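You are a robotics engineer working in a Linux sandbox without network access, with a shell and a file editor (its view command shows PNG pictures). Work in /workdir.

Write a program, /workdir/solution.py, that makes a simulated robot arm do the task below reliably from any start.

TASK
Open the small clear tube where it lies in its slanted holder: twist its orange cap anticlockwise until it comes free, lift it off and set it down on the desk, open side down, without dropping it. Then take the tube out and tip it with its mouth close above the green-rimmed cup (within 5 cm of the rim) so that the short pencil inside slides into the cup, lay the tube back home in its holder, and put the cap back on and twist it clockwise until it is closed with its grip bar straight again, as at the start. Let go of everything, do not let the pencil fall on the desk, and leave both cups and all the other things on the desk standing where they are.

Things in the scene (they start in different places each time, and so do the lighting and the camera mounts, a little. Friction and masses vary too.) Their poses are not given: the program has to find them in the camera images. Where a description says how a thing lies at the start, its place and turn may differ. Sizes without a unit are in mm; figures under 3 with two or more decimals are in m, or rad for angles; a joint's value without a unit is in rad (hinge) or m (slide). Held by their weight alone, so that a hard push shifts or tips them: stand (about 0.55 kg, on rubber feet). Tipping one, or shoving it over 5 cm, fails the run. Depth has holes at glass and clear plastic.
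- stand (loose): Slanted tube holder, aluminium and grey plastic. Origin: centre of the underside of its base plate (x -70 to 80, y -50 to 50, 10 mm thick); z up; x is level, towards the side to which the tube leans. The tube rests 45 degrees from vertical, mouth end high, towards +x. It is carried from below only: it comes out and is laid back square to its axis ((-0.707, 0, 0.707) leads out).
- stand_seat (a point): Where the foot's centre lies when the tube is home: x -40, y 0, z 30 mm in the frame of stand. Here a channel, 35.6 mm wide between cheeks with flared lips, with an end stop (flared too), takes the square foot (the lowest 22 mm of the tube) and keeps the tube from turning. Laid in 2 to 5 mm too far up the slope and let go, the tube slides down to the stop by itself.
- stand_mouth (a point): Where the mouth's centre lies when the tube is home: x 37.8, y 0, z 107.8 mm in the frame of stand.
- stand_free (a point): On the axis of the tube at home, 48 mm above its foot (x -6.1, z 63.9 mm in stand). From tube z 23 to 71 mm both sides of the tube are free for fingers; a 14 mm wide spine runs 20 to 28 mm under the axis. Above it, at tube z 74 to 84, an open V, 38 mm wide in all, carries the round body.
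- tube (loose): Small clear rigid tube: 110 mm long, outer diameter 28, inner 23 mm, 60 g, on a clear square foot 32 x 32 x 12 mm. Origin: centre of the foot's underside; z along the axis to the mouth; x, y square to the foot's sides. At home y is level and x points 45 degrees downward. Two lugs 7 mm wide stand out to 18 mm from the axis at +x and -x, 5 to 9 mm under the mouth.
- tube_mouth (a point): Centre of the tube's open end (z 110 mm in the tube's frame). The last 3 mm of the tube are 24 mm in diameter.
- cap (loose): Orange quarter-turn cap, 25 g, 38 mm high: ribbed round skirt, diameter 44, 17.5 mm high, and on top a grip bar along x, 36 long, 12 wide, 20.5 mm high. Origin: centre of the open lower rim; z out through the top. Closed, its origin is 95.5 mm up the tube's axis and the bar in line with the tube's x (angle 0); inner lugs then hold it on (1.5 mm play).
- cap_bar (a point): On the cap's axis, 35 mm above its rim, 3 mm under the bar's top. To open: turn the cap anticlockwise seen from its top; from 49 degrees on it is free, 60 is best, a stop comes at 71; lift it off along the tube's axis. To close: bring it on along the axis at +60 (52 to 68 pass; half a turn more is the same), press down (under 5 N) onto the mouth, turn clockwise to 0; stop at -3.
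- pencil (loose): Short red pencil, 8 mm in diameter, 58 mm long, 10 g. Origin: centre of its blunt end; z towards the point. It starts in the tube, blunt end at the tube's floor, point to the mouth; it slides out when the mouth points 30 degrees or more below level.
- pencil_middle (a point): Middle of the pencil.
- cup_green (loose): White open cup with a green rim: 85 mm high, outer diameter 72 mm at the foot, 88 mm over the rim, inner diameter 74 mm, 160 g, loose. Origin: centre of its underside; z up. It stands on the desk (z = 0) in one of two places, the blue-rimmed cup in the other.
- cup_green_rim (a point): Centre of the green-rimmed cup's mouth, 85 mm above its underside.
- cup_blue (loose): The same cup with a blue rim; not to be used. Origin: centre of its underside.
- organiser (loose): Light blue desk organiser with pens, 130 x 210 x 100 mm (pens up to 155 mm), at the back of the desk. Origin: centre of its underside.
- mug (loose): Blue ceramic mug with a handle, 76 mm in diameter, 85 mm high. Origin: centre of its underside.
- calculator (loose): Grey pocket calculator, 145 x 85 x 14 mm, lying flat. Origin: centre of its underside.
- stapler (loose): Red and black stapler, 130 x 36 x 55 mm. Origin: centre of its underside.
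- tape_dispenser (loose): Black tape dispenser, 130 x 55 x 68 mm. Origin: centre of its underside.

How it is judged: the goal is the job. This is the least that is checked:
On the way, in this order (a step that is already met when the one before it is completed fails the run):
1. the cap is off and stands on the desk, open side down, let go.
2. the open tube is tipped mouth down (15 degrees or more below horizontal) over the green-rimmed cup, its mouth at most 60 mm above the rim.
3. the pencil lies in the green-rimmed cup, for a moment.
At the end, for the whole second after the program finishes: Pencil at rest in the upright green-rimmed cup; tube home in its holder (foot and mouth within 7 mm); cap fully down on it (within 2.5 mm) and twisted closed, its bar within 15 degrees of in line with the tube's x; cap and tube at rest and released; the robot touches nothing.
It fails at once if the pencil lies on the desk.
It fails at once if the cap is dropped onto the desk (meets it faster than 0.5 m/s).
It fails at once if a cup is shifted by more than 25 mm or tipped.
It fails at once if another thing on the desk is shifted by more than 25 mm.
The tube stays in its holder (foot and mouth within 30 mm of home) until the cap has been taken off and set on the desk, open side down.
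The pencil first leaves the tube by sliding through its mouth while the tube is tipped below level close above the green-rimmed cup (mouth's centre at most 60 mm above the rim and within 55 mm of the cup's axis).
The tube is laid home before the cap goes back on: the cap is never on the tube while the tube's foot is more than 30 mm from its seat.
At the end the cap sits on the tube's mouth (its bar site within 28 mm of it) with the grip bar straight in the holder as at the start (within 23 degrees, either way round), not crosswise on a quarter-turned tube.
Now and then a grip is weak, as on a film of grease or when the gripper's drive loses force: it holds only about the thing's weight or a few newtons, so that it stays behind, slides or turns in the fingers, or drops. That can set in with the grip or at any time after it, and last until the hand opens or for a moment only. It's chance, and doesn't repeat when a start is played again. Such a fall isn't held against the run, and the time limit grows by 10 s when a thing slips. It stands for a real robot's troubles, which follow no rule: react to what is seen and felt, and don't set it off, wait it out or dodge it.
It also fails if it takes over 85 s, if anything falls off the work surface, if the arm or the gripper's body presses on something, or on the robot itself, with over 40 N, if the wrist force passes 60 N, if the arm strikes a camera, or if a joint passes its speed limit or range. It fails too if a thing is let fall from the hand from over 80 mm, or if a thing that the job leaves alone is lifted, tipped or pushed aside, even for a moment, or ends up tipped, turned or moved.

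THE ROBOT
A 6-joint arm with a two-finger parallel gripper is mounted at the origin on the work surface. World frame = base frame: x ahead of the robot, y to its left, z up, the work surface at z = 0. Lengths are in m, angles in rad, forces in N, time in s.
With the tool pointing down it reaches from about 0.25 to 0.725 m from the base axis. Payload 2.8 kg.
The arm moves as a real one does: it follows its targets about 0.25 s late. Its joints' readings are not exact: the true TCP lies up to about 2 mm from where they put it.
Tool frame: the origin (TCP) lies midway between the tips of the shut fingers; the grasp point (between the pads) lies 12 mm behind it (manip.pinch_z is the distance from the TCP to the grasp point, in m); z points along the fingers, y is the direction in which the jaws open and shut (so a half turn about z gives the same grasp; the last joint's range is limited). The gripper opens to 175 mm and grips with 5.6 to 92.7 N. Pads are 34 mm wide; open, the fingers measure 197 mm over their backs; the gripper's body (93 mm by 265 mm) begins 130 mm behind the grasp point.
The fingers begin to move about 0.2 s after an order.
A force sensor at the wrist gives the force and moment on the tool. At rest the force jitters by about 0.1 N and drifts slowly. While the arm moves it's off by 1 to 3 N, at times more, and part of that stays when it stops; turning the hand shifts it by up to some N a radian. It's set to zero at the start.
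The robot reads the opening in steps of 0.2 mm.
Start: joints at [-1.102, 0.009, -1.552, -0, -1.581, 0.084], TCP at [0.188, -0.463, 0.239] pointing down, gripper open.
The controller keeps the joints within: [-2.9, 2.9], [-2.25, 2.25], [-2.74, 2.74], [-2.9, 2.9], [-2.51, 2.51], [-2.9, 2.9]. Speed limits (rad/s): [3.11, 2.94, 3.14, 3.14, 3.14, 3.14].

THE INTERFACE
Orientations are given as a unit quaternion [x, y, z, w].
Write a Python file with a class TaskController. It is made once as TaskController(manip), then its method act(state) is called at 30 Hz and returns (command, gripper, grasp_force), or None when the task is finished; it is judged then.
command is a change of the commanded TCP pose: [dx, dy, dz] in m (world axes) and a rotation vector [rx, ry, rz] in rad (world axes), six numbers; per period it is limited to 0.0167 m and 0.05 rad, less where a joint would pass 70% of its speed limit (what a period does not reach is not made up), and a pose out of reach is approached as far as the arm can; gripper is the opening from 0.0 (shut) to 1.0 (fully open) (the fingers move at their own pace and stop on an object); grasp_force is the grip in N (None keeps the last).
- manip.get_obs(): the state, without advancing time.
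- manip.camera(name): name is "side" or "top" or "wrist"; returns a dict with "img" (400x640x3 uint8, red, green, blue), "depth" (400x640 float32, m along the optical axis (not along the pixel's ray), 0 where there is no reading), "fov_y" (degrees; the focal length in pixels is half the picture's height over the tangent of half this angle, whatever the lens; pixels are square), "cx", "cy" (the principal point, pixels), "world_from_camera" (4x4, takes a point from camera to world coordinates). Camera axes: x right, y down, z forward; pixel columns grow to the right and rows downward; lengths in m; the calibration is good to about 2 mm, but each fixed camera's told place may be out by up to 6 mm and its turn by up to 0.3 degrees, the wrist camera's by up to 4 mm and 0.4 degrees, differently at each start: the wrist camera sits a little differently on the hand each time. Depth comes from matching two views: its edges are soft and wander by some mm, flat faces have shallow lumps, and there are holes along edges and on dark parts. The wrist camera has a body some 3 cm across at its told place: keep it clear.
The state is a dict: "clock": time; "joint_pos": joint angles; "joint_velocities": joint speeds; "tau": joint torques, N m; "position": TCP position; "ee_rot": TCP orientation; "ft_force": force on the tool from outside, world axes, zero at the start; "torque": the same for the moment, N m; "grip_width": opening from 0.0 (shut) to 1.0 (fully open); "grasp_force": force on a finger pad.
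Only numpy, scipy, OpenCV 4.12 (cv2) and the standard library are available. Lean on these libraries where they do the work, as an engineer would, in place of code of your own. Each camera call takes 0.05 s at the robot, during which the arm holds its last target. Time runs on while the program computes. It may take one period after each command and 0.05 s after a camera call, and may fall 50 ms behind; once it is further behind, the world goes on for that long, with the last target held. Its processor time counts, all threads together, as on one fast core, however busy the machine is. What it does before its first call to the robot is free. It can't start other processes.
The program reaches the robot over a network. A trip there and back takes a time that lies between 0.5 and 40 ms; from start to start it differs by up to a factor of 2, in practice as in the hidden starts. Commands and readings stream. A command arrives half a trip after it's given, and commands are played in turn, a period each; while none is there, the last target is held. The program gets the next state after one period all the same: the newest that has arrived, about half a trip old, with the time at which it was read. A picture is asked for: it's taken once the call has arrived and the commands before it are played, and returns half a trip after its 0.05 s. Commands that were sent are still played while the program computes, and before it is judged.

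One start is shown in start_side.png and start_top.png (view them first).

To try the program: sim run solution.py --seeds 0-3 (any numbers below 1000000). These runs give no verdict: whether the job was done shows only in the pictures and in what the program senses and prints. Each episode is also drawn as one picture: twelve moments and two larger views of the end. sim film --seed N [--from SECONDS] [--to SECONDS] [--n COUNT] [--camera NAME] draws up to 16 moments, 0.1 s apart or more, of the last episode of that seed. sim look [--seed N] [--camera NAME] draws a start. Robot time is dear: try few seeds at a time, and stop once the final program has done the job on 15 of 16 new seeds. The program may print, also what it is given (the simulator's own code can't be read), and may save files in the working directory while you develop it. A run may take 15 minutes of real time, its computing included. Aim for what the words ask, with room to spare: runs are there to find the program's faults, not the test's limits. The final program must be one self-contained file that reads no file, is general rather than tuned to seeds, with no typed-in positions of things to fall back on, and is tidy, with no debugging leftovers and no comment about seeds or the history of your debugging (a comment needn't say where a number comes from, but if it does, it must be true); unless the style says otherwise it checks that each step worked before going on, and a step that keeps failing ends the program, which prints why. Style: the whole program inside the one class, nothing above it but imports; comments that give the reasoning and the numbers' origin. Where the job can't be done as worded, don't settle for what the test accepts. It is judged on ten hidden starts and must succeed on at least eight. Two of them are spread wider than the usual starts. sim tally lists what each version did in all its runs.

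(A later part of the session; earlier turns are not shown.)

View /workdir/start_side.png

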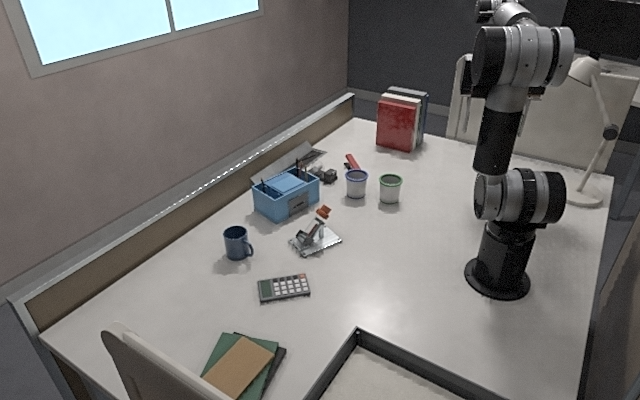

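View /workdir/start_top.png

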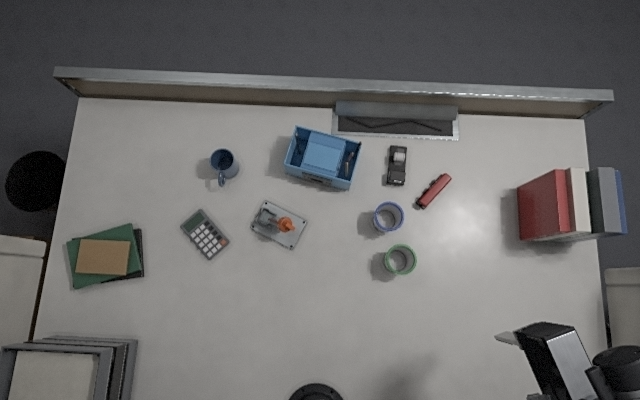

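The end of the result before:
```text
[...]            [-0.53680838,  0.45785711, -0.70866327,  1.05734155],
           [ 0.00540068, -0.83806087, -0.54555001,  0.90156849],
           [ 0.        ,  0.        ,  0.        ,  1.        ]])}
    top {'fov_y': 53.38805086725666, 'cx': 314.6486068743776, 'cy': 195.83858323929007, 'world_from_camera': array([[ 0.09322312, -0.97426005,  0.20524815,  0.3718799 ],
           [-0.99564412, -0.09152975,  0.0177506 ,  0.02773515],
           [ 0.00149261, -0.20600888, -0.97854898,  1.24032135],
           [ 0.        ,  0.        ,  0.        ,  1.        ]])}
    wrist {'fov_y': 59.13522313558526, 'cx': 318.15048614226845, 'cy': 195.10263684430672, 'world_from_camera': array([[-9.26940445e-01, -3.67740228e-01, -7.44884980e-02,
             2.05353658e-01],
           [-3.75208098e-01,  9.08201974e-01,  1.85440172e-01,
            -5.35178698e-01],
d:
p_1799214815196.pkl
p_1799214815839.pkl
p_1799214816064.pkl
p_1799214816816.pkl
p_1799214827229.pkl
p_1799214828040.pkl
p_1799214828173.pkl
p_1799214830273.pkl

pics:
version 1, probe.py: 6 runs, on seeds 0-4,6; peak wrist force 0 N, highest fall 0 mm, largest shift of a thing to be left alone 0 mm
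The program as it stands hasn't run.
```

```bash
cd /workdir; cat > v.py <<'E'
import pickle,glob,cv2,numpy as np
fs=sorted(glob.glob('d/p_*.pkl'))
ims=[]
for f in fs:
    d=pickle.load(open(f,'rb')); ims.append(cv2.resize(d['top']['img'][100:340,160:500,::-1],None,fx=1.5,fy=1.5,interpolation=cv2.INTER_CUBIC))
ims.append(cv2.resize(d['wrist']['img'][:,:,::-1],ims[0].shape[1::-1]))
cv2.imwrite('a.png',np.vstack([np.hstack(ims[i:i+3]) for i in(0,3,6)]))
from scipy.spatial.transform import Rotation as R
T=np.eye(4);T[:3,:3]=R.from_quat(d['st']['ee_rot']).as_matrix();T[:3,3]=d['st']['position']
print(T);print(np.linalg.inv(T)@d['wrist']['world_from_camera'])
E
python3 v.py; ls pics
```

View /workdir/a.png

```text
[[ 3.75373474e-01 -9.26873631e-01 -1.66761512e-04  1.87676450e-01]
 [-9.26873464e-01 -3.75373507e-01  5.58673933e-04 -4.63348387e-01]
 [-5.80417991e-04 -5.51445552e-05 -9.99999830e-01  2.38229504e-01]
 [ 0.00000000e+00  0.00000000e+00  0.00000000e+00  1.00000000e+00]]
[[-1.77456032e-04 -9.79944858e-01 -1.99268772e-01  7.30747764e-02]
 [ 9.99999865e-01 -7.65720589e-05 -5.13977236e-04  1.05633993e-02]
 [ 4.88410930e-04 -1.99268836e-01  9.79944740e-01 -2.41753158e-01]
 [ 0.00000000e+00  0.00000000e+00  0.00000000e+00  1.00000000e+00]]
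```

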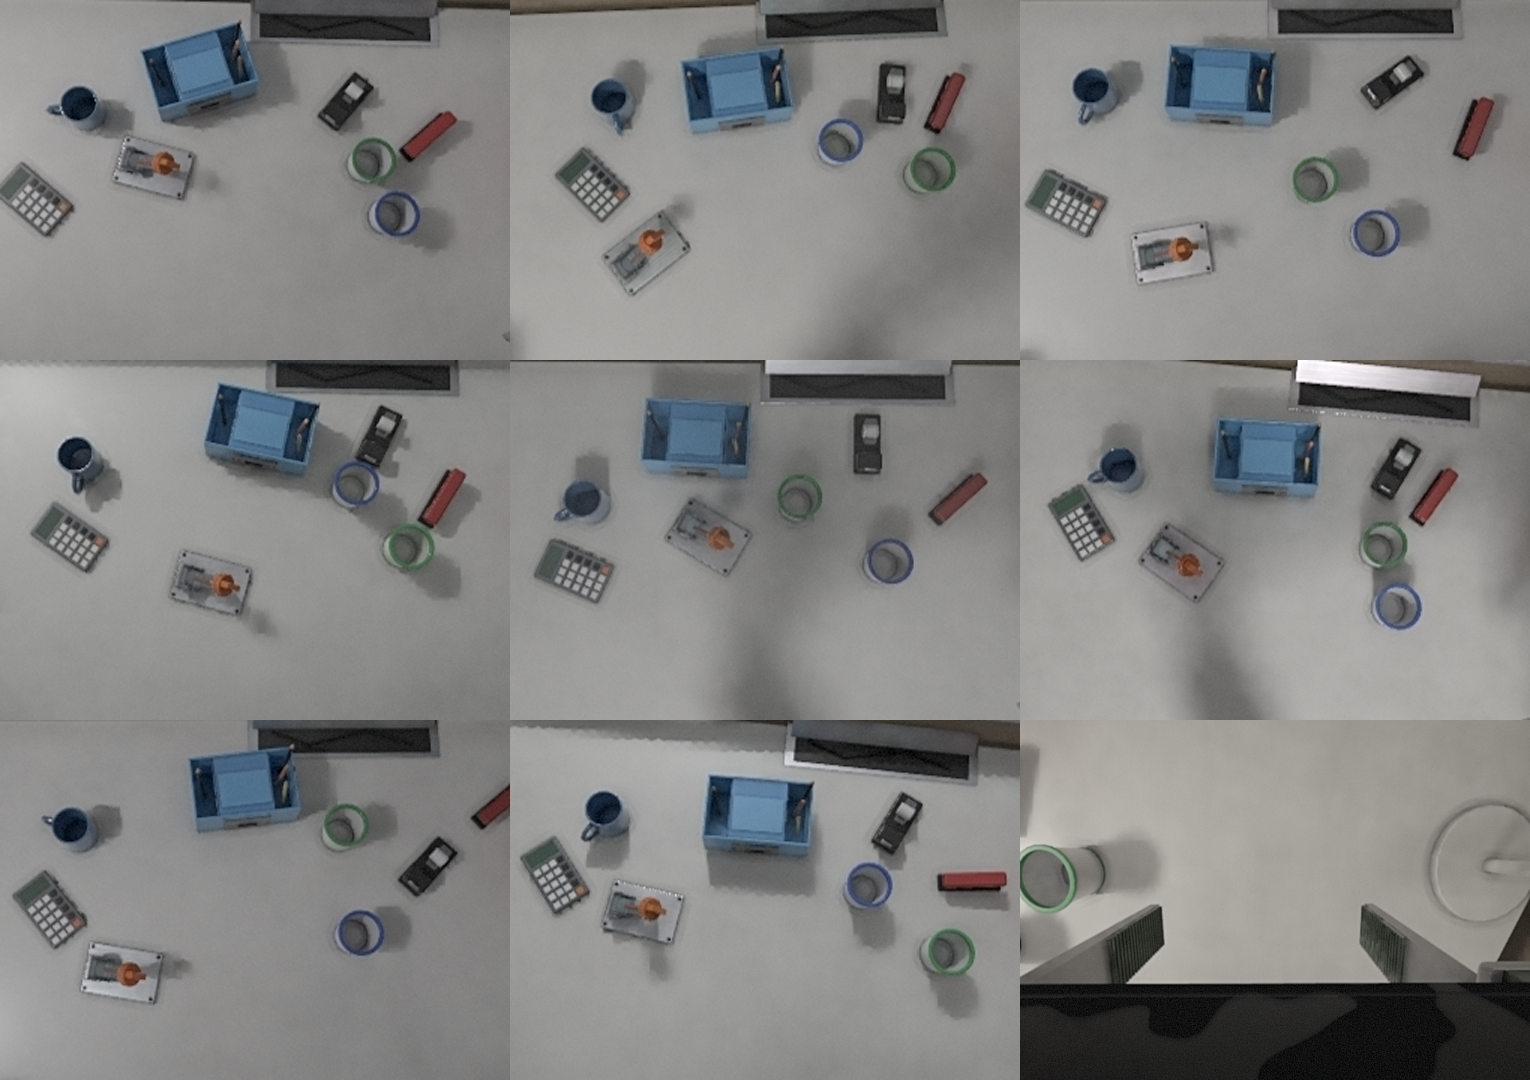

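```bash
cd /workdir; cat > u.py <<'E'
import pickle,glob,cv2,numpy as np
from scipy.spatial.transform import Rotation as R
def cloud(c):
    f=200/np.tan(np.radians(c['fov_y'])/2); v,u=np.mgrid[:400,:640]; z=c['depth']
    P=np.dstack([(u-c['cx'])/f*z,(v-c['cy'])/f*z,z]); T=c['world_from_camera']
    return P@T[:3,:3].T+T[:3,3]
E
cat > v.py <<'E'
from u import *
fs=sorted(glob.glob('d/p_*.pkl'));ims=[]
for f in fs:
    d=pickle.load(open(f,'rb')); c=d['top'];P=cloud(c);h=cv2.cvtColor(c['img'],cv2.COLOR_RGB2HSV)
    for nm,m in (('or',(h[...,0]>5)&(h[...,0]<20)&(h[...,1]>130)&(h[...,2]>70)),('gr',(h[...,0]>45)&(h[...,0]<85)&(h[...,1]>60))):
        n,l,s,_=cv2.connectedComponentsWithStats(m.astype('u1'))
        for i in range(1,n):
            k=(l==i)&(c['depth']>0)
            if s[i,4]>30 and k.any(): print(nm,s[i,4],k.sum(),np.median(P[k],0).round(3),np.median(h[l==i],0))
    print()
    z=cv2.applyColorMap(np.clip((P[...,2]+.01)/.17*255,0,255).astype('u1'),cv2.COLORMAP_TURBO);z[c['depth']==0]=0
    ims.append(cv2.resize(z[100:340,160:500],None,fx=2,fy=2,interpolation=0))
cv2.imwrite('a.png',np.vstack([np.hstack(ims[i:i+2]) for i in(0,2)]))
E
python3 v.py
```

View /workdir/a.png

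```text
or 95 91 [0.565 0.155 0.124] [ 10. 155.  95.]

or 107 103 [0.423 0.216 0.119] [  9. 150. 113.]
gr 260 259 [0.486 0.631 0.034] [73. 68. 96.]
gr 82 74 [0.448 0.577 0.022] [72.  77.  34.5]
gr 123 123 [0.432 0.763 0.033] [72. 68. 94.]
gr 93 93 [0.406 0.577 0.032] [73. 64. 98.]
gr 189 188 [0.344 0.716 0.032] [73. 67. 96.]

or 108 99 [0.415 0.155 0.113] [ 10.  154.   99.5]
gr 43 34 [0.472 0.576 0.025] [73. 70. 33.]

or 82 82 [0.432 0.064 0.123] [ 10.  156.5  93.5]
gr 60 60 [0.489 0.64  0.035] [74.5 62.  97. ]
gr 32 32 [0.465 0.567 0.029] [74.  64.5 46. ]
gr 121 120 [0.435 0.752 0.032] [74. 66. 89.]
gr 96 96 [0.409 0.566 0.035] [74. 67. 88.]
gr 242 242 [0.353 0.702 0.034] [74.  71.  82.5]

gr 262 260 [0.491 0.627 0.027] [75. 67. 84.]
gr 153 153 [0.434 0.758 0.024] [74. 71. 80.]
gr 124 124 [0.406 0.569 0.028] [75. 66. 86.]
gr 252 252 [0.349 0.704 0.029] [74. 71. 82.]

or 104 101 [0.48  0.157 0.114] [  9.  148.5 103.5]
gr 258 257 [0.492 0.625 0.029] [73. 68. 92.]
gr 36 36 [0.46  0.575 0.016] [73.  66.5 42. ]
gr 118 117 [0.439 0.758 0.031] [72.  67.5 87. ]
gr 131 131 [0.41  0.573 0.025] [73. 69. 89.]
gr 219 219 [0.352 0.705 0.028] [72. 69. 87.]

or 108 103 [0.395 0.222 0.113] [  8.  150.  105.5]
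gr 31 31 [0.484 0.58  0.015] [76. 77. 31.]

or 100 97 [0.5   0.212 0.115] [ 11.  150.5 118. ]
gr 277 276 [0.492 0.625 0.024] [76. 67. 84.]
gr 126 125 [0.439 0.757 0.025] [75. 67. 80.]
gr 109 109 [0.411 0.571 0.024] [76. 65. 82.]
gr 50 43 [ 0.507 -0.398  0.071] [66.  65.5 92. ]
gr 229 228 [0.352 0.71  0.024] [75. 69. 77.]
```

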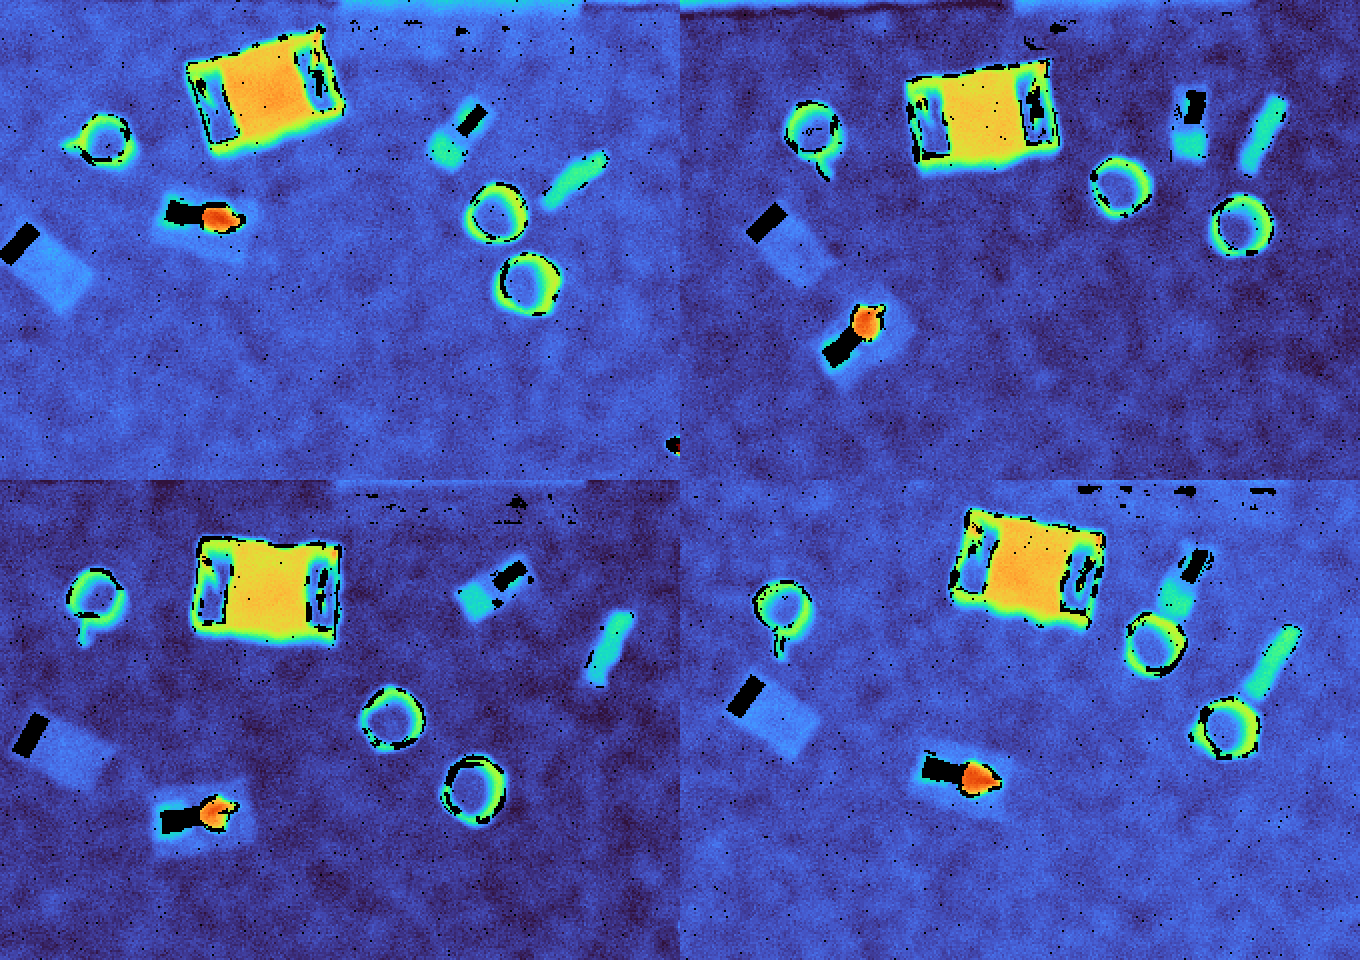

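```bash
cd /workdir; cat > probe2.py <<'E'
import numpy as np, pickle, time, cv2
from scipy.spatial.transform import Rotation as R
class TaskController:
    def __init__(s, manip):
        s.m=manip; s.st=manip.get_obs(); s.p=s.st['position'].copy(); s.R=R.from_quat(s.st['ee_rot']); s.g=1.; s.log=[]; s.pics=[]; s.gen=s.run()
    def act(s,st):
        s.st=st; s.log.append((st,s.p.copy(),s.R.as_quat(),s.g))
        c=next(s.gen,None)
        if c is None: pickle.dump((s.log,s.pics),open('d/e_%d.pkl'%(time.time()*1000),'wb')); return None
        return c,s.g,20.
    def move(s,p,Rm,T,w=20):
        p0,R0=s.p,s.R; rv=(R.from_matrix(Rm)*R0.inv()).as_rotvec(); n=int(T*30)
        for i in range(1,n+1):
            t=i/n;t=t*t*(3-2*t); pn=p0+(p-p0)*t; Rn=R.from_rotvec(rv*t)*R0
            c=np.r_[pn-s.p,(Rn*s.R.inv()).as_rotvec()]; s.p,s.R=pn,Rn; yield c
        for i in range(w): yield np.zeros(6)
    def pic(s,n='wrist'): s.pics.append((n,s.m.camera(n),s.st))
    def run(s):
        s.pic('top'); c=s.pics[0][1]
        f=200/np.tan(np.radians(c['fov_y'])/2); v,u=np.mgrid[:400,:640]; z=c['depth']
        P=np.dstack([(u-c['cx'])/f*z,(v-c['cy'])/f*z,z]); T=c['world_from_camera'];P=P@T[:3,:3].T+T[:3,3]
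        h=cv2.cvtColor(c['img'],cv2.COLOR_RGB2HSV)
        m=(h[...,0]>5)&(h[...,0]<20)&(h[...,1]>130)&(P[...,2]>.09)&(P[...,2]<.15)&(P[...,0]<.6)&(P[...,1]>0)
        cap=np.median(P[m],0);print(cap)
        def fr(yaw,tilt): return (R.from_euler('z',yaw)*R.from_euler('y',tilt)*R.from_euler('x',np.pi)).as_matrix()
        y=-np.pi/2
        yield from s.move(cap+[0,0.04,.10],fr(y,0),2.5); s.pic()
        s.g=.25
        yield from s.move(cap+[0,0.06,.045],fr(y,0),1); s.pic()
        Rm=fr(y,np.pi/4); yield from s.move(cap-Rm[:,2]*.07,Rm,1.5); s.pic(); s.pic('side')
        s.g=0.
        yield from s.move(cap-Rm[:,2]*.05,Rm,.5,40); s.pic()
        s.g=.4
        yield from s.move(cap-Rm[:,2]*.06,Rm@R.from_euler('z',-1.05).as_matrix(),1.5); s.pic(); s.pic('side')
        yield from s.move(cap+[0,0.04,.10],fr(y,0),1.5)
        Rm=fr(y,-np.pi/4); yield from s.move(cap+[0,.05,-.055]-Rm[:,2]*.07,Rm,1.5); s.pic(); s.pic('side')
        yield from s.move(cap+[0,0.04,.10],fr(0,0),2); s.pic()
        yield from s.move(cap+[-.1,-0.1,.2],fr(1,0.6),2); s.pic()
        yield from s.move(cap+[0.05,-0.3,.12],fr(-1,0.),2.5); s.pic()
E
sim run probe2.py --seeds 0; ls d pics
cat > v.py <<'E'
from u import *
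log,pics=pickle.load(open(sorted(glob.glob('d/e_*.pkl'))[-1],'rb'))
ims=[c['img'][...,::-1] for n,c,s in pics[1:]]
cv2.imwrite('a.png',np.vstack([np.hstack(ims[i:i+3]) for i in(0,3,6,9)]))
E
python3 v.py
```

View /workdir/a.png

```text
seed 0: ran (26.07 s, 0.07 s of it while the program computed)
  peaks (forces smoothed over 0.04 s; joint_speed as a share of its limit): {'wrist_N': 1.17, 'joint_speed': 0.68}
  printed:
    [0.41528028 0.15642777 0.11734793]
seed 0 drawn, picture: /workdir/pics/film_9_0.png
1 run
d:
e_1799214981140.pkl
p_1799214815196.pkl
p_1799214815839.pkl
p_1799214816064.pkl
p_1799214816816.pkl
p_1799214827229.pkl
p_1799214828040.pkl
p_1799214828173.pkl
p_1799214830273.pkl

pics:
film_9_0.png
```

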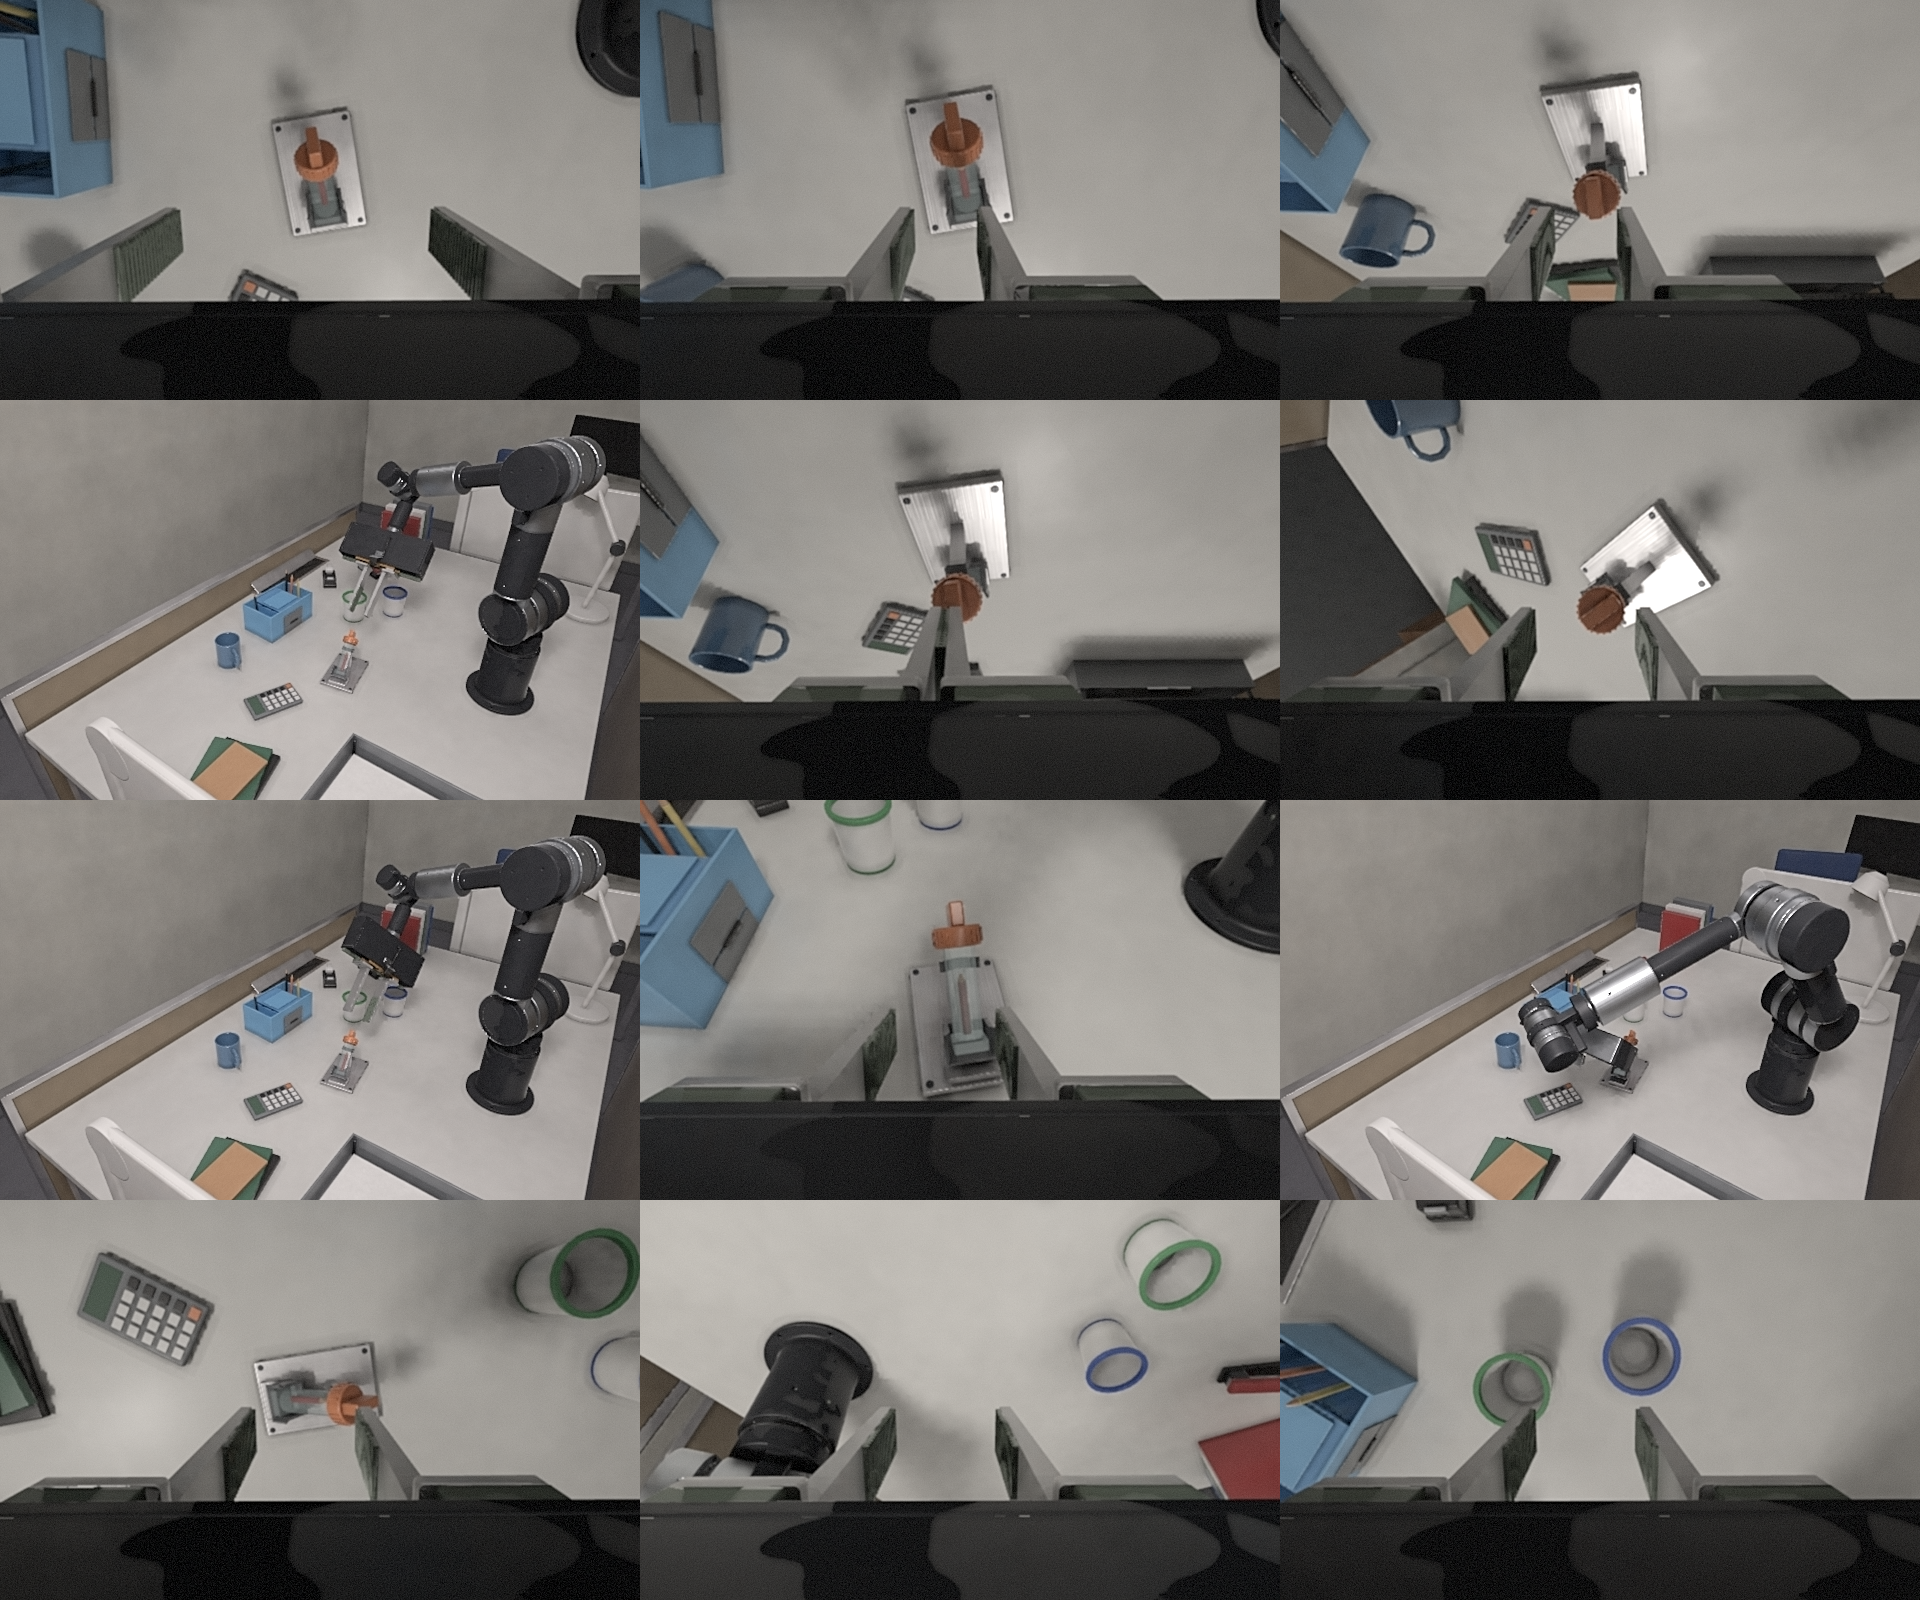

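```bash
cd /workdir; cat > k.py <<'E'
from u import *
from scipy.optimize import least_squares
np.set_printoptions(precision=4,suppress=True,linewidth=160)
log,pics=pickle.load(open(sorted(glob.glob('d/e_*.pkl'))[-1],'rb'))
Q=np.array([l[0]['joint_pos'] for l in log]);P=np.array([l[0]['position'] for l in log]);RR=R.from_quat([l[0]['ee_rot'] for l in log])
print(Q[::40]); 
import itertools
best=[]
for sg in itertools.product([1,-1],repeat=6):
    ax=np.array([[0,0,1],[0,1,0],[0,1,0],[0,0,1],[0,1,0],[0,0,1]])*np.array(sg)[:,None]
    r=R.identity(len(Q))
    for i in range(6): r=r*R.from_rotvec(Q[:,i:i+1]*ax[i])
    e=r.inv()*RR; best.append(((e*e.mean().inv()).magnitude().max(),sg,e.mean().as_rotvec()))
best.sort(key=lambda b:b[0]);print(best[:3])
sg=best[0][1];ax=np.array([[0,0,1],[0,1,0],[0,1,0],[0,0,1],[0,1,0],[0,0,1]])*np.array(sg)[:,None]
r=R.identity(len(Q));A=[np.tile(np.eye(3),(len(Q),1,1))]
for i in range(6): r=r*R.from_rotvec(Q[:,i:i+1]*ax[i]);A.append(r.as_matrix())
A=np.concatenate(A,2).reshape(-1,21);x=np.linalg.lstsq(A,P.ravel(),rcond=1e-6)[0];print(x.reshape(7,3),abs(A@x-P.ravel()).max())
t=np.array([l[0]['clock'] for l in log]);C=np.array([l[1] for l in log]);CR=R.from_quat([l[2] for l in log])
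F=np.array([l[0]['ft_force'] for l in log]);W=np.array([l[0]['grip_width'] for l in log])
for i in range(0,len(t),8): print(round(t[i],2),(P[i]-C[i])*1e3,round((RR[i]*CR[i].inv()).magnitude(),4),F[i],log[i][0]['torque'],round(W[i],3),log[i][3],round(log[i][0]['grasp_force'],1))
ims=[]
for k,(u,v) in ((2,(316,160)),(3,(316,160)),(5,(316,180)),(8,(320,190))):
    c=pics[k][1];ims.append(cv2.resize(c['img'][v-100:v+100,u-80:u+80,::-1],None,fx=3,fy=3,interpolation=cv2.INTER_CUBIC))
    z=cv2.applyColorMap(np.clip((c['depth']-.2)/.25*255,0,255).astype('u1'),cv2.COLORMAP_TURBO);z[c['depth']==0]=0
    ims.append(cv2.resize(z[v-100:v+100,u-80:u+80],None,fx=3,fy=3,interpolation=0))
cv2.imwrite('a.png',np.vstack([np.hstack(ims[::2]),np.hstack(ims[1::2])]))
E
python3 k.py
```

View /workdir/a.png

```text
[[-1.1024  0.0089 -1.5523  0.0001 -1.5809  0.0836]
 [-0.5008 -0.445  -1.95    0.0001 -1.6301  0.8408]
 [ 0.5219 -0.1269 -1.7225  0.0001 -1.5465  2.086 ]
 [ 0.556  -0.0848 -1.7535 -0.0005 -1.4734  2.1266]
 [ 0.5033 -0.1092 -1.8175  0.0596 -1.4061  2.06  ]
 [-0.3393 -0.0307 -1.9133  0.7217 -1.5735  1.115 ]
 [-0.3178 -0.023  -1.9384  0.7364 -1.5396  1.1071]
 [-0.3173 -0.023  -1.9389  0.7366 -1.5389  1.016 ]
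 [-0.3295 -0.023  -1.9274  0.7342 -1.5566  0.0664]
 [ 0.0869 -0.3389 -1.9941  0.3925 -1.3756  1.0864]
 [ 0.5276 -0.1159 -1.7148  0.0034 -1.5361  2.0891]
 [ 0.9504  0.5672 -1.3635 -0.3993 -1.798   2.5344]
 [ 0.9773  0.5116 -1.4352 -0.4344 -1.7566  2.3805]
 [ 0.5775 -0.1128 -1.7313 -0.0465 -1.5214  0.6518]
 [ 0.511  -0.0688 -1.6501  0.0057 -1.6379  0.3873]
 [ 0.5765  0.0416 -1.5289 -0.2338 -2.1003 -0.4335]
 [ 0.5146  0.0341 -1.5356 -0.2467 -2.097  -0.3971]
 [-0.0933  0.0202 -1.5228 -0.0452 -1.7538  0.46  ]]
[(np.float64(1.0892525250241877e-15), (1, 1, -1, 1, -1, 1), array([-0.    ,  0.    ,  3.1416])), (np.float64(0.622855423148124), (1, 1, 1, -1, -1, -1), array([ 2.9137, -0.2006, -0.1376])), (np.float64(0.7617330447365778), (1, -1, 1, -1, -1, -1), array([ 2.9902, -0.1135, -0.0044]))]
[[-0.     -0.      0.1445]
 [-0.      0.0029  0.1445]
 [ 0.      0.0029  0.3514]
 [-0.      0.0029  0.2476]
 [ 0.     -0.0252  0.2476]
 [-0.     -0.0252  0.2034]
 [ 0.      0.      0.2034]] 1.0547118733938987e-15
0.0 [0. 0. 0.] 0.0 [0. 0. 0.] [-0.0001 -0.0011  0.0006] 1.0 1.0 0.0
0.4 [ -6.8045 -20.428    1.9396] 0.0094 [-0.8051 -1.0332  0.8673] [-0.1071  0.0302 -0.0092] 1.0 1.0 0.0
0.67 [-17.5769 -50.9535   2.1907] 0.0272 [-0.6068 -0.1151  0.4424] [-0.1063  0.0386  0.0207] 1.0 1.0 0.0
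0.93 [-24.5215 -77.7911   3.7608] 0.0424 [-0.628  -1.3078 -1.9009] [-0.0713  0.036   0.0019] 1.0 1.0 0.0
1.2 [-28.7658 -94.4027   4.8531] 0.0516 [ 1.4162  1.1582 -0.7406] [-0.0342  0.014   0.0045] 1.0 1.0 0.0
1.47 [ -29.7158 -102.0117    5.1297] 0.0564 [ 0.3544 -0.3507 -0.7048] [-0.0053  0.0188 -0.0001] 1.0 1.0 0.0
1.73 [ -28.9721 -100.4864    4.9815] 0.0576 [ 2.1782  1.5159 -1.2275] [ 0.0119 -0.0341 -0.0067] 1.0 1.0 0.0
2.0 [-28.7    -89.9065   4.1544] 0.0534 [ 0.6087 -0.0351  0.377 ] [ 0.0471 -0.006   0.0019] 1.0 1.0 0.0
2.27 [-23.1785 -69.4422   3.7984] 0.0425 [0.3188 1.5265 1.0652] [ 0.0525 -0.0074 -0.0122] 1.0 1.0 0.0
2.53 [-14.2839 -38.9742   2.6208] 0.0251 [-2.2541  0.3868  0.3096] [ 0.0927 -0.0422 -0.003 ] 1.0 1.0 0.0
2.8 [-3.9872 -8.0028  1.0816] 0.0067 [ 1.344   0.6829 -1.0419] [ 0.0975 -0.0462 -0.0107] 1.0 1.0 0.0
3.07 [-0.7418 -1.4371  0.6264] 0.0002 [ 0.7559  0.2206 -0.179 ] [ 0.0225 -0.0356  0.0092] 1.0 1.0 0.0
3.4 [-0.1796 -0.2338  0.5348] 0.0005 [ 0.3237 -0.2969 -0.0188] [-0.0056 -0.0061  0.0082] 1.0 0.25 0.0
3.67 [ 0.889  -3.3394 11.7407] 0.0023 [ 0.0908 -0.4136 -0.1207] [-0.0056  0.0165 -0.0034] 0.932 0.25 0.0
3.93 [ 0.558  -6.6925 19.9313] 0.0011 [-0.3928  0.3187 -0.8043] [-0.0094  0.018   0.0046] 0.556 0.25 0.0
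4.2 [ 0.0779 -6.2392 17.4582] 0.0007 [ 1.0286 -0.7823  0.5345] [0.0119 0.0014 0.0012] 0.258 0.25 0.0
4.47 [-0.116  -2.0114  5.3872] 0.0011 [ 0.4379  0.5697 -1.0238] [ 0.0219 -0.0228 -0.0041] 0.25 0.25 0.0
4.73 [ 0.0907 -0.3109  1.1115] 0.0005 [ 0.4262 -0.2445  0.0536] [-0.0082 -0.0129 -0.0102] 0.25 0.25 0.0
5.0 [ 0.0813 -0.123   0.4875] 0.0005 [ 0.2268 -0.1213 -0.1387] [-0.0133 -0.0051 -0.0111] 0.25 0.25 0.0
5.33 [-0.066   6.7255 -0.8266] 0.0515 [ 0.5836  0.1373 -0.4426] [ 0.0461 -0.0265 -0.0098] 0.25 0.25 0.0
5.6 [-1.0929 19.7351 -2.1128] 0.139 [0.0937 0.9496 0.7122] [-0.0352 -0.032   0.0006] 0.25 0.25 0.0
5.87 [-2.0168 26.3826 -2.621 ] 0.1923 [ 0.7491 -1.1396  0.5398] [-0.3699 -0.0393 -0.0049] 0.25 0.25 0.0
6.13 [-0.4754 26.0386 -2.6691] 0.1975 [-0.8265 -0.5943  0.3721] [-0.8028 -0.0083 -0.0083] 0.25 0.25 0.0
6.4 [-0.3265 18.6467 -2.6562] 0.1523 [ 0.2069 -0.7013 -0.0822] [-1.1675 -0.0599 -0.0224] 0.25 0.25 0.0
6.67 [-0.7322  5.3745 -3.2417] 0.0558 [ 1.5324 -1.2677  0.2745] [-1.3843 -0.0338 -0.0006] 0.25 0.25 0.0
6.93 [-0.1751  0.6962 -0.6353] 0.0093 [ 0.374 -0.265  1.21 ] [-1.4075 -0.0088 -0.0214] 0.25 0.25 0.0
7.2 [-0.0429  0.4196  0.3243] 0.0024 [ 0.2521 -0.0855  0.7011] [-1.398  -0.0128 -0.0108] 0.25 0.25 0.0
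7.6 [ 0.0226 -4.9072  5.2739] 0.0006 [ 0.5297 -0.3094  0.5096] [-1.4158 -0.0038 -0.0222] 0.25 0.0 0.0
7.87 [ 0.5605 -9.2065  9.1527] 0.0018 [ 0.696  -0.3397  1.3593] [-1.4192 -0.0148 -0.0284] 0.012 0.0 0.0
8.13 [-0.1945 -1.4471  1.8473] 0.0008 [ 0.2713 -0.2822  0.4263] [-1.417  -0.     -0.0128] 0.003 0.0 0.0
8.4 [ 0.042  -0.326   0.5668] 0.0006 [ 0.179  -0.6546  1.1094] [-1.4147 -0.0201 -0.0139] 0.003 0.0 0.0
8.67 [ 0.0257 -0.1592  0.3391] 0.0006 [ 0.2094 -0.6471  0.8535] [-1.4164 -0.0112 -0.023 ] 0.003 0.0 0.0
8.93 [ 0.0045 -0.1004  0.2975] 0.0006 [ 0.0724 -0.4659  0.8961] [-1.4149 -0.0232 -0.0151] 0.003 0.0 0.0
9.2 [-0.007  -0.0875  0.283 ] 0.0006 [ 0.231  -0.4708  0.8661] [-1.4251 -0.0131 -0.0119] 0.003 0.0 0.0
9.53 [-0.0077  0.3708 -0.1781] 0.0639 [ 0.5151 -0.4748  0.668 ] [-1.4125 -0.0099 -0.0054] 0.008 0.4 0.0
9.8 [-0.0084  1.7453 -1.5515] 0.1809 [ 0.2824 -0.1822  1.092 ] [-1.4138 -0.0005 -0.0071] 0.348 0.4 0.0
10.07 [-0.0895  3.5749 -3.3403] 0.252 [ 0.3926  0.5489 -0.0247] [-1.415  -0.02   -0.0279] 0.4 0.4 0.0
10.33 [-0.1732  4.2287 -3.3773] 0.257 [ 0.2632 -0.5686  0.207 ] [-1.4034 -0.0106  0.0103] 0.4 0.4 0.0
10.6 [ 0.0142  4.1105 -2.8042] 0.1935 [-0.1011 -0.8151  1.0644] [-1.4103  0.0064  0.0215] 0.4 0.4 0.0
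10.87 [ 0.1459  3.4702 -1.842 ] 0.0675 [-1.6748 -0.8404  0.7708] [-1.4086  0.0116  0.031 ] 0.4 0.4 0.0
11.13 [-0.128   1.7333 -0.859 ] 0.0101 [-1.2742 -0.7835  0.8166] [-1.4057  0.0264  0.0243] 0.4 0.4 0.0
11.4 [-0.0616  0.289  -0.3507] 0.0022 [-1.3316 -0.4345  0.6964] [-1.4258  0.0094  0.0381] 0.4 0.4 0.0
11.8 [ 0.0412 -4.3477 -2.2723] 0.0596 [-0.9125 -0.0851  0.2202] [-1.4506  0.0154  0.0143] 0.4 0.4 0.0
12.07 [  0.2166 -15.6805  -8.6903] 0.2021 [-0.4041 -1.1109 -0.102 ] [-1.4251  0.052   0.001 ] 0.4 0.4 0.0
12.33 [ -0.8034 -22.3158 -13.7429] 0.295 [-0.4625  0.0587  1.4772] [-1.1544  0.1615  0.0278] 0.4 0.4 0.0
12.6 [ -4.2251 -24.0789 -17.1343] 0.3186 [-0.3638  1.443   1.0858] [-0.7831  0.2171  0.0163] 0.4 0.4 0.0
12.87 [ -1.3966 -18.4848 -10.5738] 0.2642 [-0.8108  0.3294  0.3768] [-0.379   0.1706 -0.0197] 0.4 0.4 0.0
13.13 [-0.0349 -7.6134 -3.482 ] 0.1164 [0.4038 0.3914 0.8737] [-0.0778  0.0265  0.0035] 0.4 0.4 0.0
13.4 [ 0.516  -2.3612  0.1764] 0.0285 [ 0.3237  0.2033 -0.0245] [-0.0021  0.0051 -0.0021] 0.4 0.4 0.0
13.67 [ 0.1609 -1.6116  0.1019] 0.014 [ 0.4644 -0.1879 -0.2603] [-0.0196  0.014  -0.009 ] 0.4 0.4 0.0
13.93 [ 0.0269 -3.1892  3.3461] 0.0347 [ 0.148  -0.2542  0.124 ] [-0.0342  0.0113 -0.0097] 0.4 0.4 0.0
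14.2 [  0.2746 -10.4709  15.7231] 0.1227 [ 0.2218 -0.5416  0.3614] [ 0.0122  0.0034 -0.0033] 0.4 0.4 0.0
14.47 [ -0.2396 -14.9761  23.8572] 0.1873 [ 0.9674 -0.4277  1.0837] [ 0.2839 -0.0245 -0.001 ] 0.4 0.4 0.0
14.73 [ -0.4157 -15.73    25.7126] 0.2039 [-0.087  -0.9101  0.1891] [ 0.6893 -0.0015  0.0143] 0.4 0.4 0.0
15.0 [ -0.3271 -12.5093  20.5605] 0.1681 [-0.3006 -0.7468 -1.5384] [ 1.1249 -0.0103 -0.001 ] 0.4 0.4 0.0
15.27 [-0.501  -5.5706  7.8885] 0.0804 [ 0.3816  0.2707 -1.7285] [1.4055 0.0171 0.0012] 0.4 0.4 0.0
15.53 [-0.6315 -1.2315 -0.3207] 0.0206 [ 0.0314 -0.574  -1.4417] [ 1.459   0.0108 -0.0057] 0.4 0.4 0.0
15.8 [ 0.1416 -0.9782  0.4607] 0.0133 [ 0.6712 -0.2348 -0.991 ] [1.4387 0.0018 0.0105] 0.4 0.4 0.0
16.2 [-0.0232 -0.186  -1.5744] 0.0102 [ 0.3883 -0.4244 -1.1496] [1.4452 0.0074 0.0154] 0.4 0.4 0.0
16.47 [-0.4624  3.3342 -9.9213] 0.1262 [ 0.1074 -0.2595 -1.32  ] [1.4815 0.0125 0.0235] 0.4 0.4 0.0
16.73 [ -0.3984   7.2523 -15.6851] 0.2331 [ 0.6032  1.0556 -0.8579] [1.3353 0.1053 0.0136] 0.4 0.4 0.0
17.0 [ -0.0977  10.8096 -18.1685] 0.2941 [-0.5481 -0.167  -1.0318] [ 1.1467  0.2918 -0.0142] 0.4 0.4 0.0
17.27 [ -0.5541  11.1441 -19.1578] 0.3112 [-0.9439 -0.4681  0.5086] [ 0.8443  0.361  -0.0116] 0.4 0.4 0.0
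17.53 [ -1.012    9.4503 -17.6706] 0.2827 [-0.4716  1.0456 -3.0407] [ 0.4987  0.3338 -0.017 ] 0.4 0.4 0.0
17.8 [ -1.0392   6.1148 -15.3503] 0.2077 [-0.4892 -0.825   0.6529] [0.2409 0.19   0.0199] 0.4 0.4 0.0
18.07 [-0.1489  1.7522 -6.8696] 0.0857 [-1.579   0.3075  0.1088] [0.0295 0.0862 0.0122] 0.4 0.4 0.0
18.33 [ 0.0207 -0.5553 -0.6411] 0.005 [-1.2348 -1.0644  0.3648] [-0.0323  0.0508  0.0318] 0.4 0.4 0.0
18.6 [-0.2262 -0.6294 -0.4497] 0.0112 [-1.7615 -0.4823  0.2006] [-0.0312  0.0234  0.0092] 0.4 0.4 0.0
18.93 [ 1.1833  0.8638 -1.6526] 0.0075 [-1.3975 -0.4987 -0.3536] [-0.0177  0.0252  0.0136] 0.4 0.4 0.0
19.2 [ 7.7205 10.2686 -8.2799] 0.0809 [-2.1798 -0.475   0.4646] [0.0173 0.0093 0.0078] 0.4 0.4 0.0
19.47 [ 13.3373  20.4181 -14.86  ] 0.1533 [-2.816  -0.6408 -0.7624] [ 0.0812 -0.0825  0.0009] 0.4 0.4 0.0
19.73 [ 17.357   25.568  -18.9781] 0.197 [-2.7219 -0.6867  0.2305] [ 0.1678 -0.2401  0.0121] 0.4 0.4 0.0
20.0 [ 19.0168  25.409  -20.4083] 0.2123 [-0.9278 -1.0925 -0.739 ] [ 0.2983 -0.406   0.0148] 0.4 0.4 0.0
20.27 [ 17.2153  22.7742 -18.9166] 0.193 [-1.481  -3.0694  0.8661] [ 0.527  -0.5068  0.0249] 0.4 0.4 0.0
20.53 [ 13.632   17.2982 -13.2903] 0.1433 [-2.0095 -2.0107  1.3415] [ 0.6754 -0.5384  0.0347] 0.4 0.4 0.0
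20.8 [ 6.3366  7.4846 -7.0824] 0.0586 [-2.2305 -2.4472  0.7814] [ 0.8195 -0.5662  0.0098] 0.4 0.4 0.0
21.07 [ 1.1006  0.4237 -1.5631] 0.0085 [-1.4603 -2.1012  0.771 ] [ 0.8821 -0.5701  0.0156] 0.4 0.4 0.0
21.33 [ 0.1277 -0.682  -0.5195] 0.0113 [-1.366  -1.5009  0.7191] [ 0.9135 -0.566   0.0079] 0.4 0.4 0.0
21.67 [-1.2724  0.7679  0.2822] 0.0274 [-1.45   -1.4204  0.4687] [ 0.9116 -0.5834  0.0281] 0.4 0.4 0.0
21.93 [-9.5439  9.1406  4.9948] 0.1223 [-1.7669 -1.2949  2.7624] [ 0.8819 -0.5149 -0.0247] 0.4 0.4 0.0
22.2 [-15.52    18.1183   8.3367] 0.2104 [-2.0791 -0.7968 -0.3319] [ 0.8591 -0.5999 -0.0172] 0.4 0.4 0.0
22.47 [-20.4354  24.7511  10.7448] 0.2776 [-3.0034 -0.1919  0.3462] [ 0.7073 -0.6428 -0.0003] 0.4 0.4 0.0
22.73 [-23.2922  28.6206  12.0341] 0.316 [-2.7469 -0.8905  2.6423] [ 0.5319 -0.6539  0.005 ] 0.4 0.4 0.0
23.0 [-24.0918  29.5344  11.4718] 0.326 [-3.7875 -0.3715  0.0454] [ 0.3032 -0.5862  0.0087] 0.4 0.4 0.0
23.27 [-21.2973  27.4695  10.997 ] 0.3054 [-2.2258 -1.0125  0.9251] [ 0.1608 -0.4453  0.0291] 0.4 0.4 0.0
23.53 [-17.9324  22.3239   9.1081] 0.2562 [-0.3559  1.4222 -1.6514] [ 0.0406 -0.287   0.0007] 0.4 0.4 0.0
23.8 [-12.4295  14.3548   6.2162] 0.1778 [ 0.6506  0.8104 -0.6242] [-0.0186 -0.1315  0.0137] 0.4 0.4 0.0
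24.07 [-4.8675  3.7509  2.2668] 0.0715 [-1.4409  0.6122 -1.2779] [-0.0429 -0.0361  0.0084] 0.4 0.4 0.0
24.33 [-0.7592 -0.3702  0.0581] 0.0197 [-0.5412 -0.3807  0.311 ] [-0.0126  0.0002 -0.0051] 0.4 0.4 0.0
24.6 [-0.0774 -0.7101 -0.286 ] 0.0133 [-0.503   0.3514  0.2276] [-0.0035  0.0106  0.0111] 0.4 0.4 0.0
```

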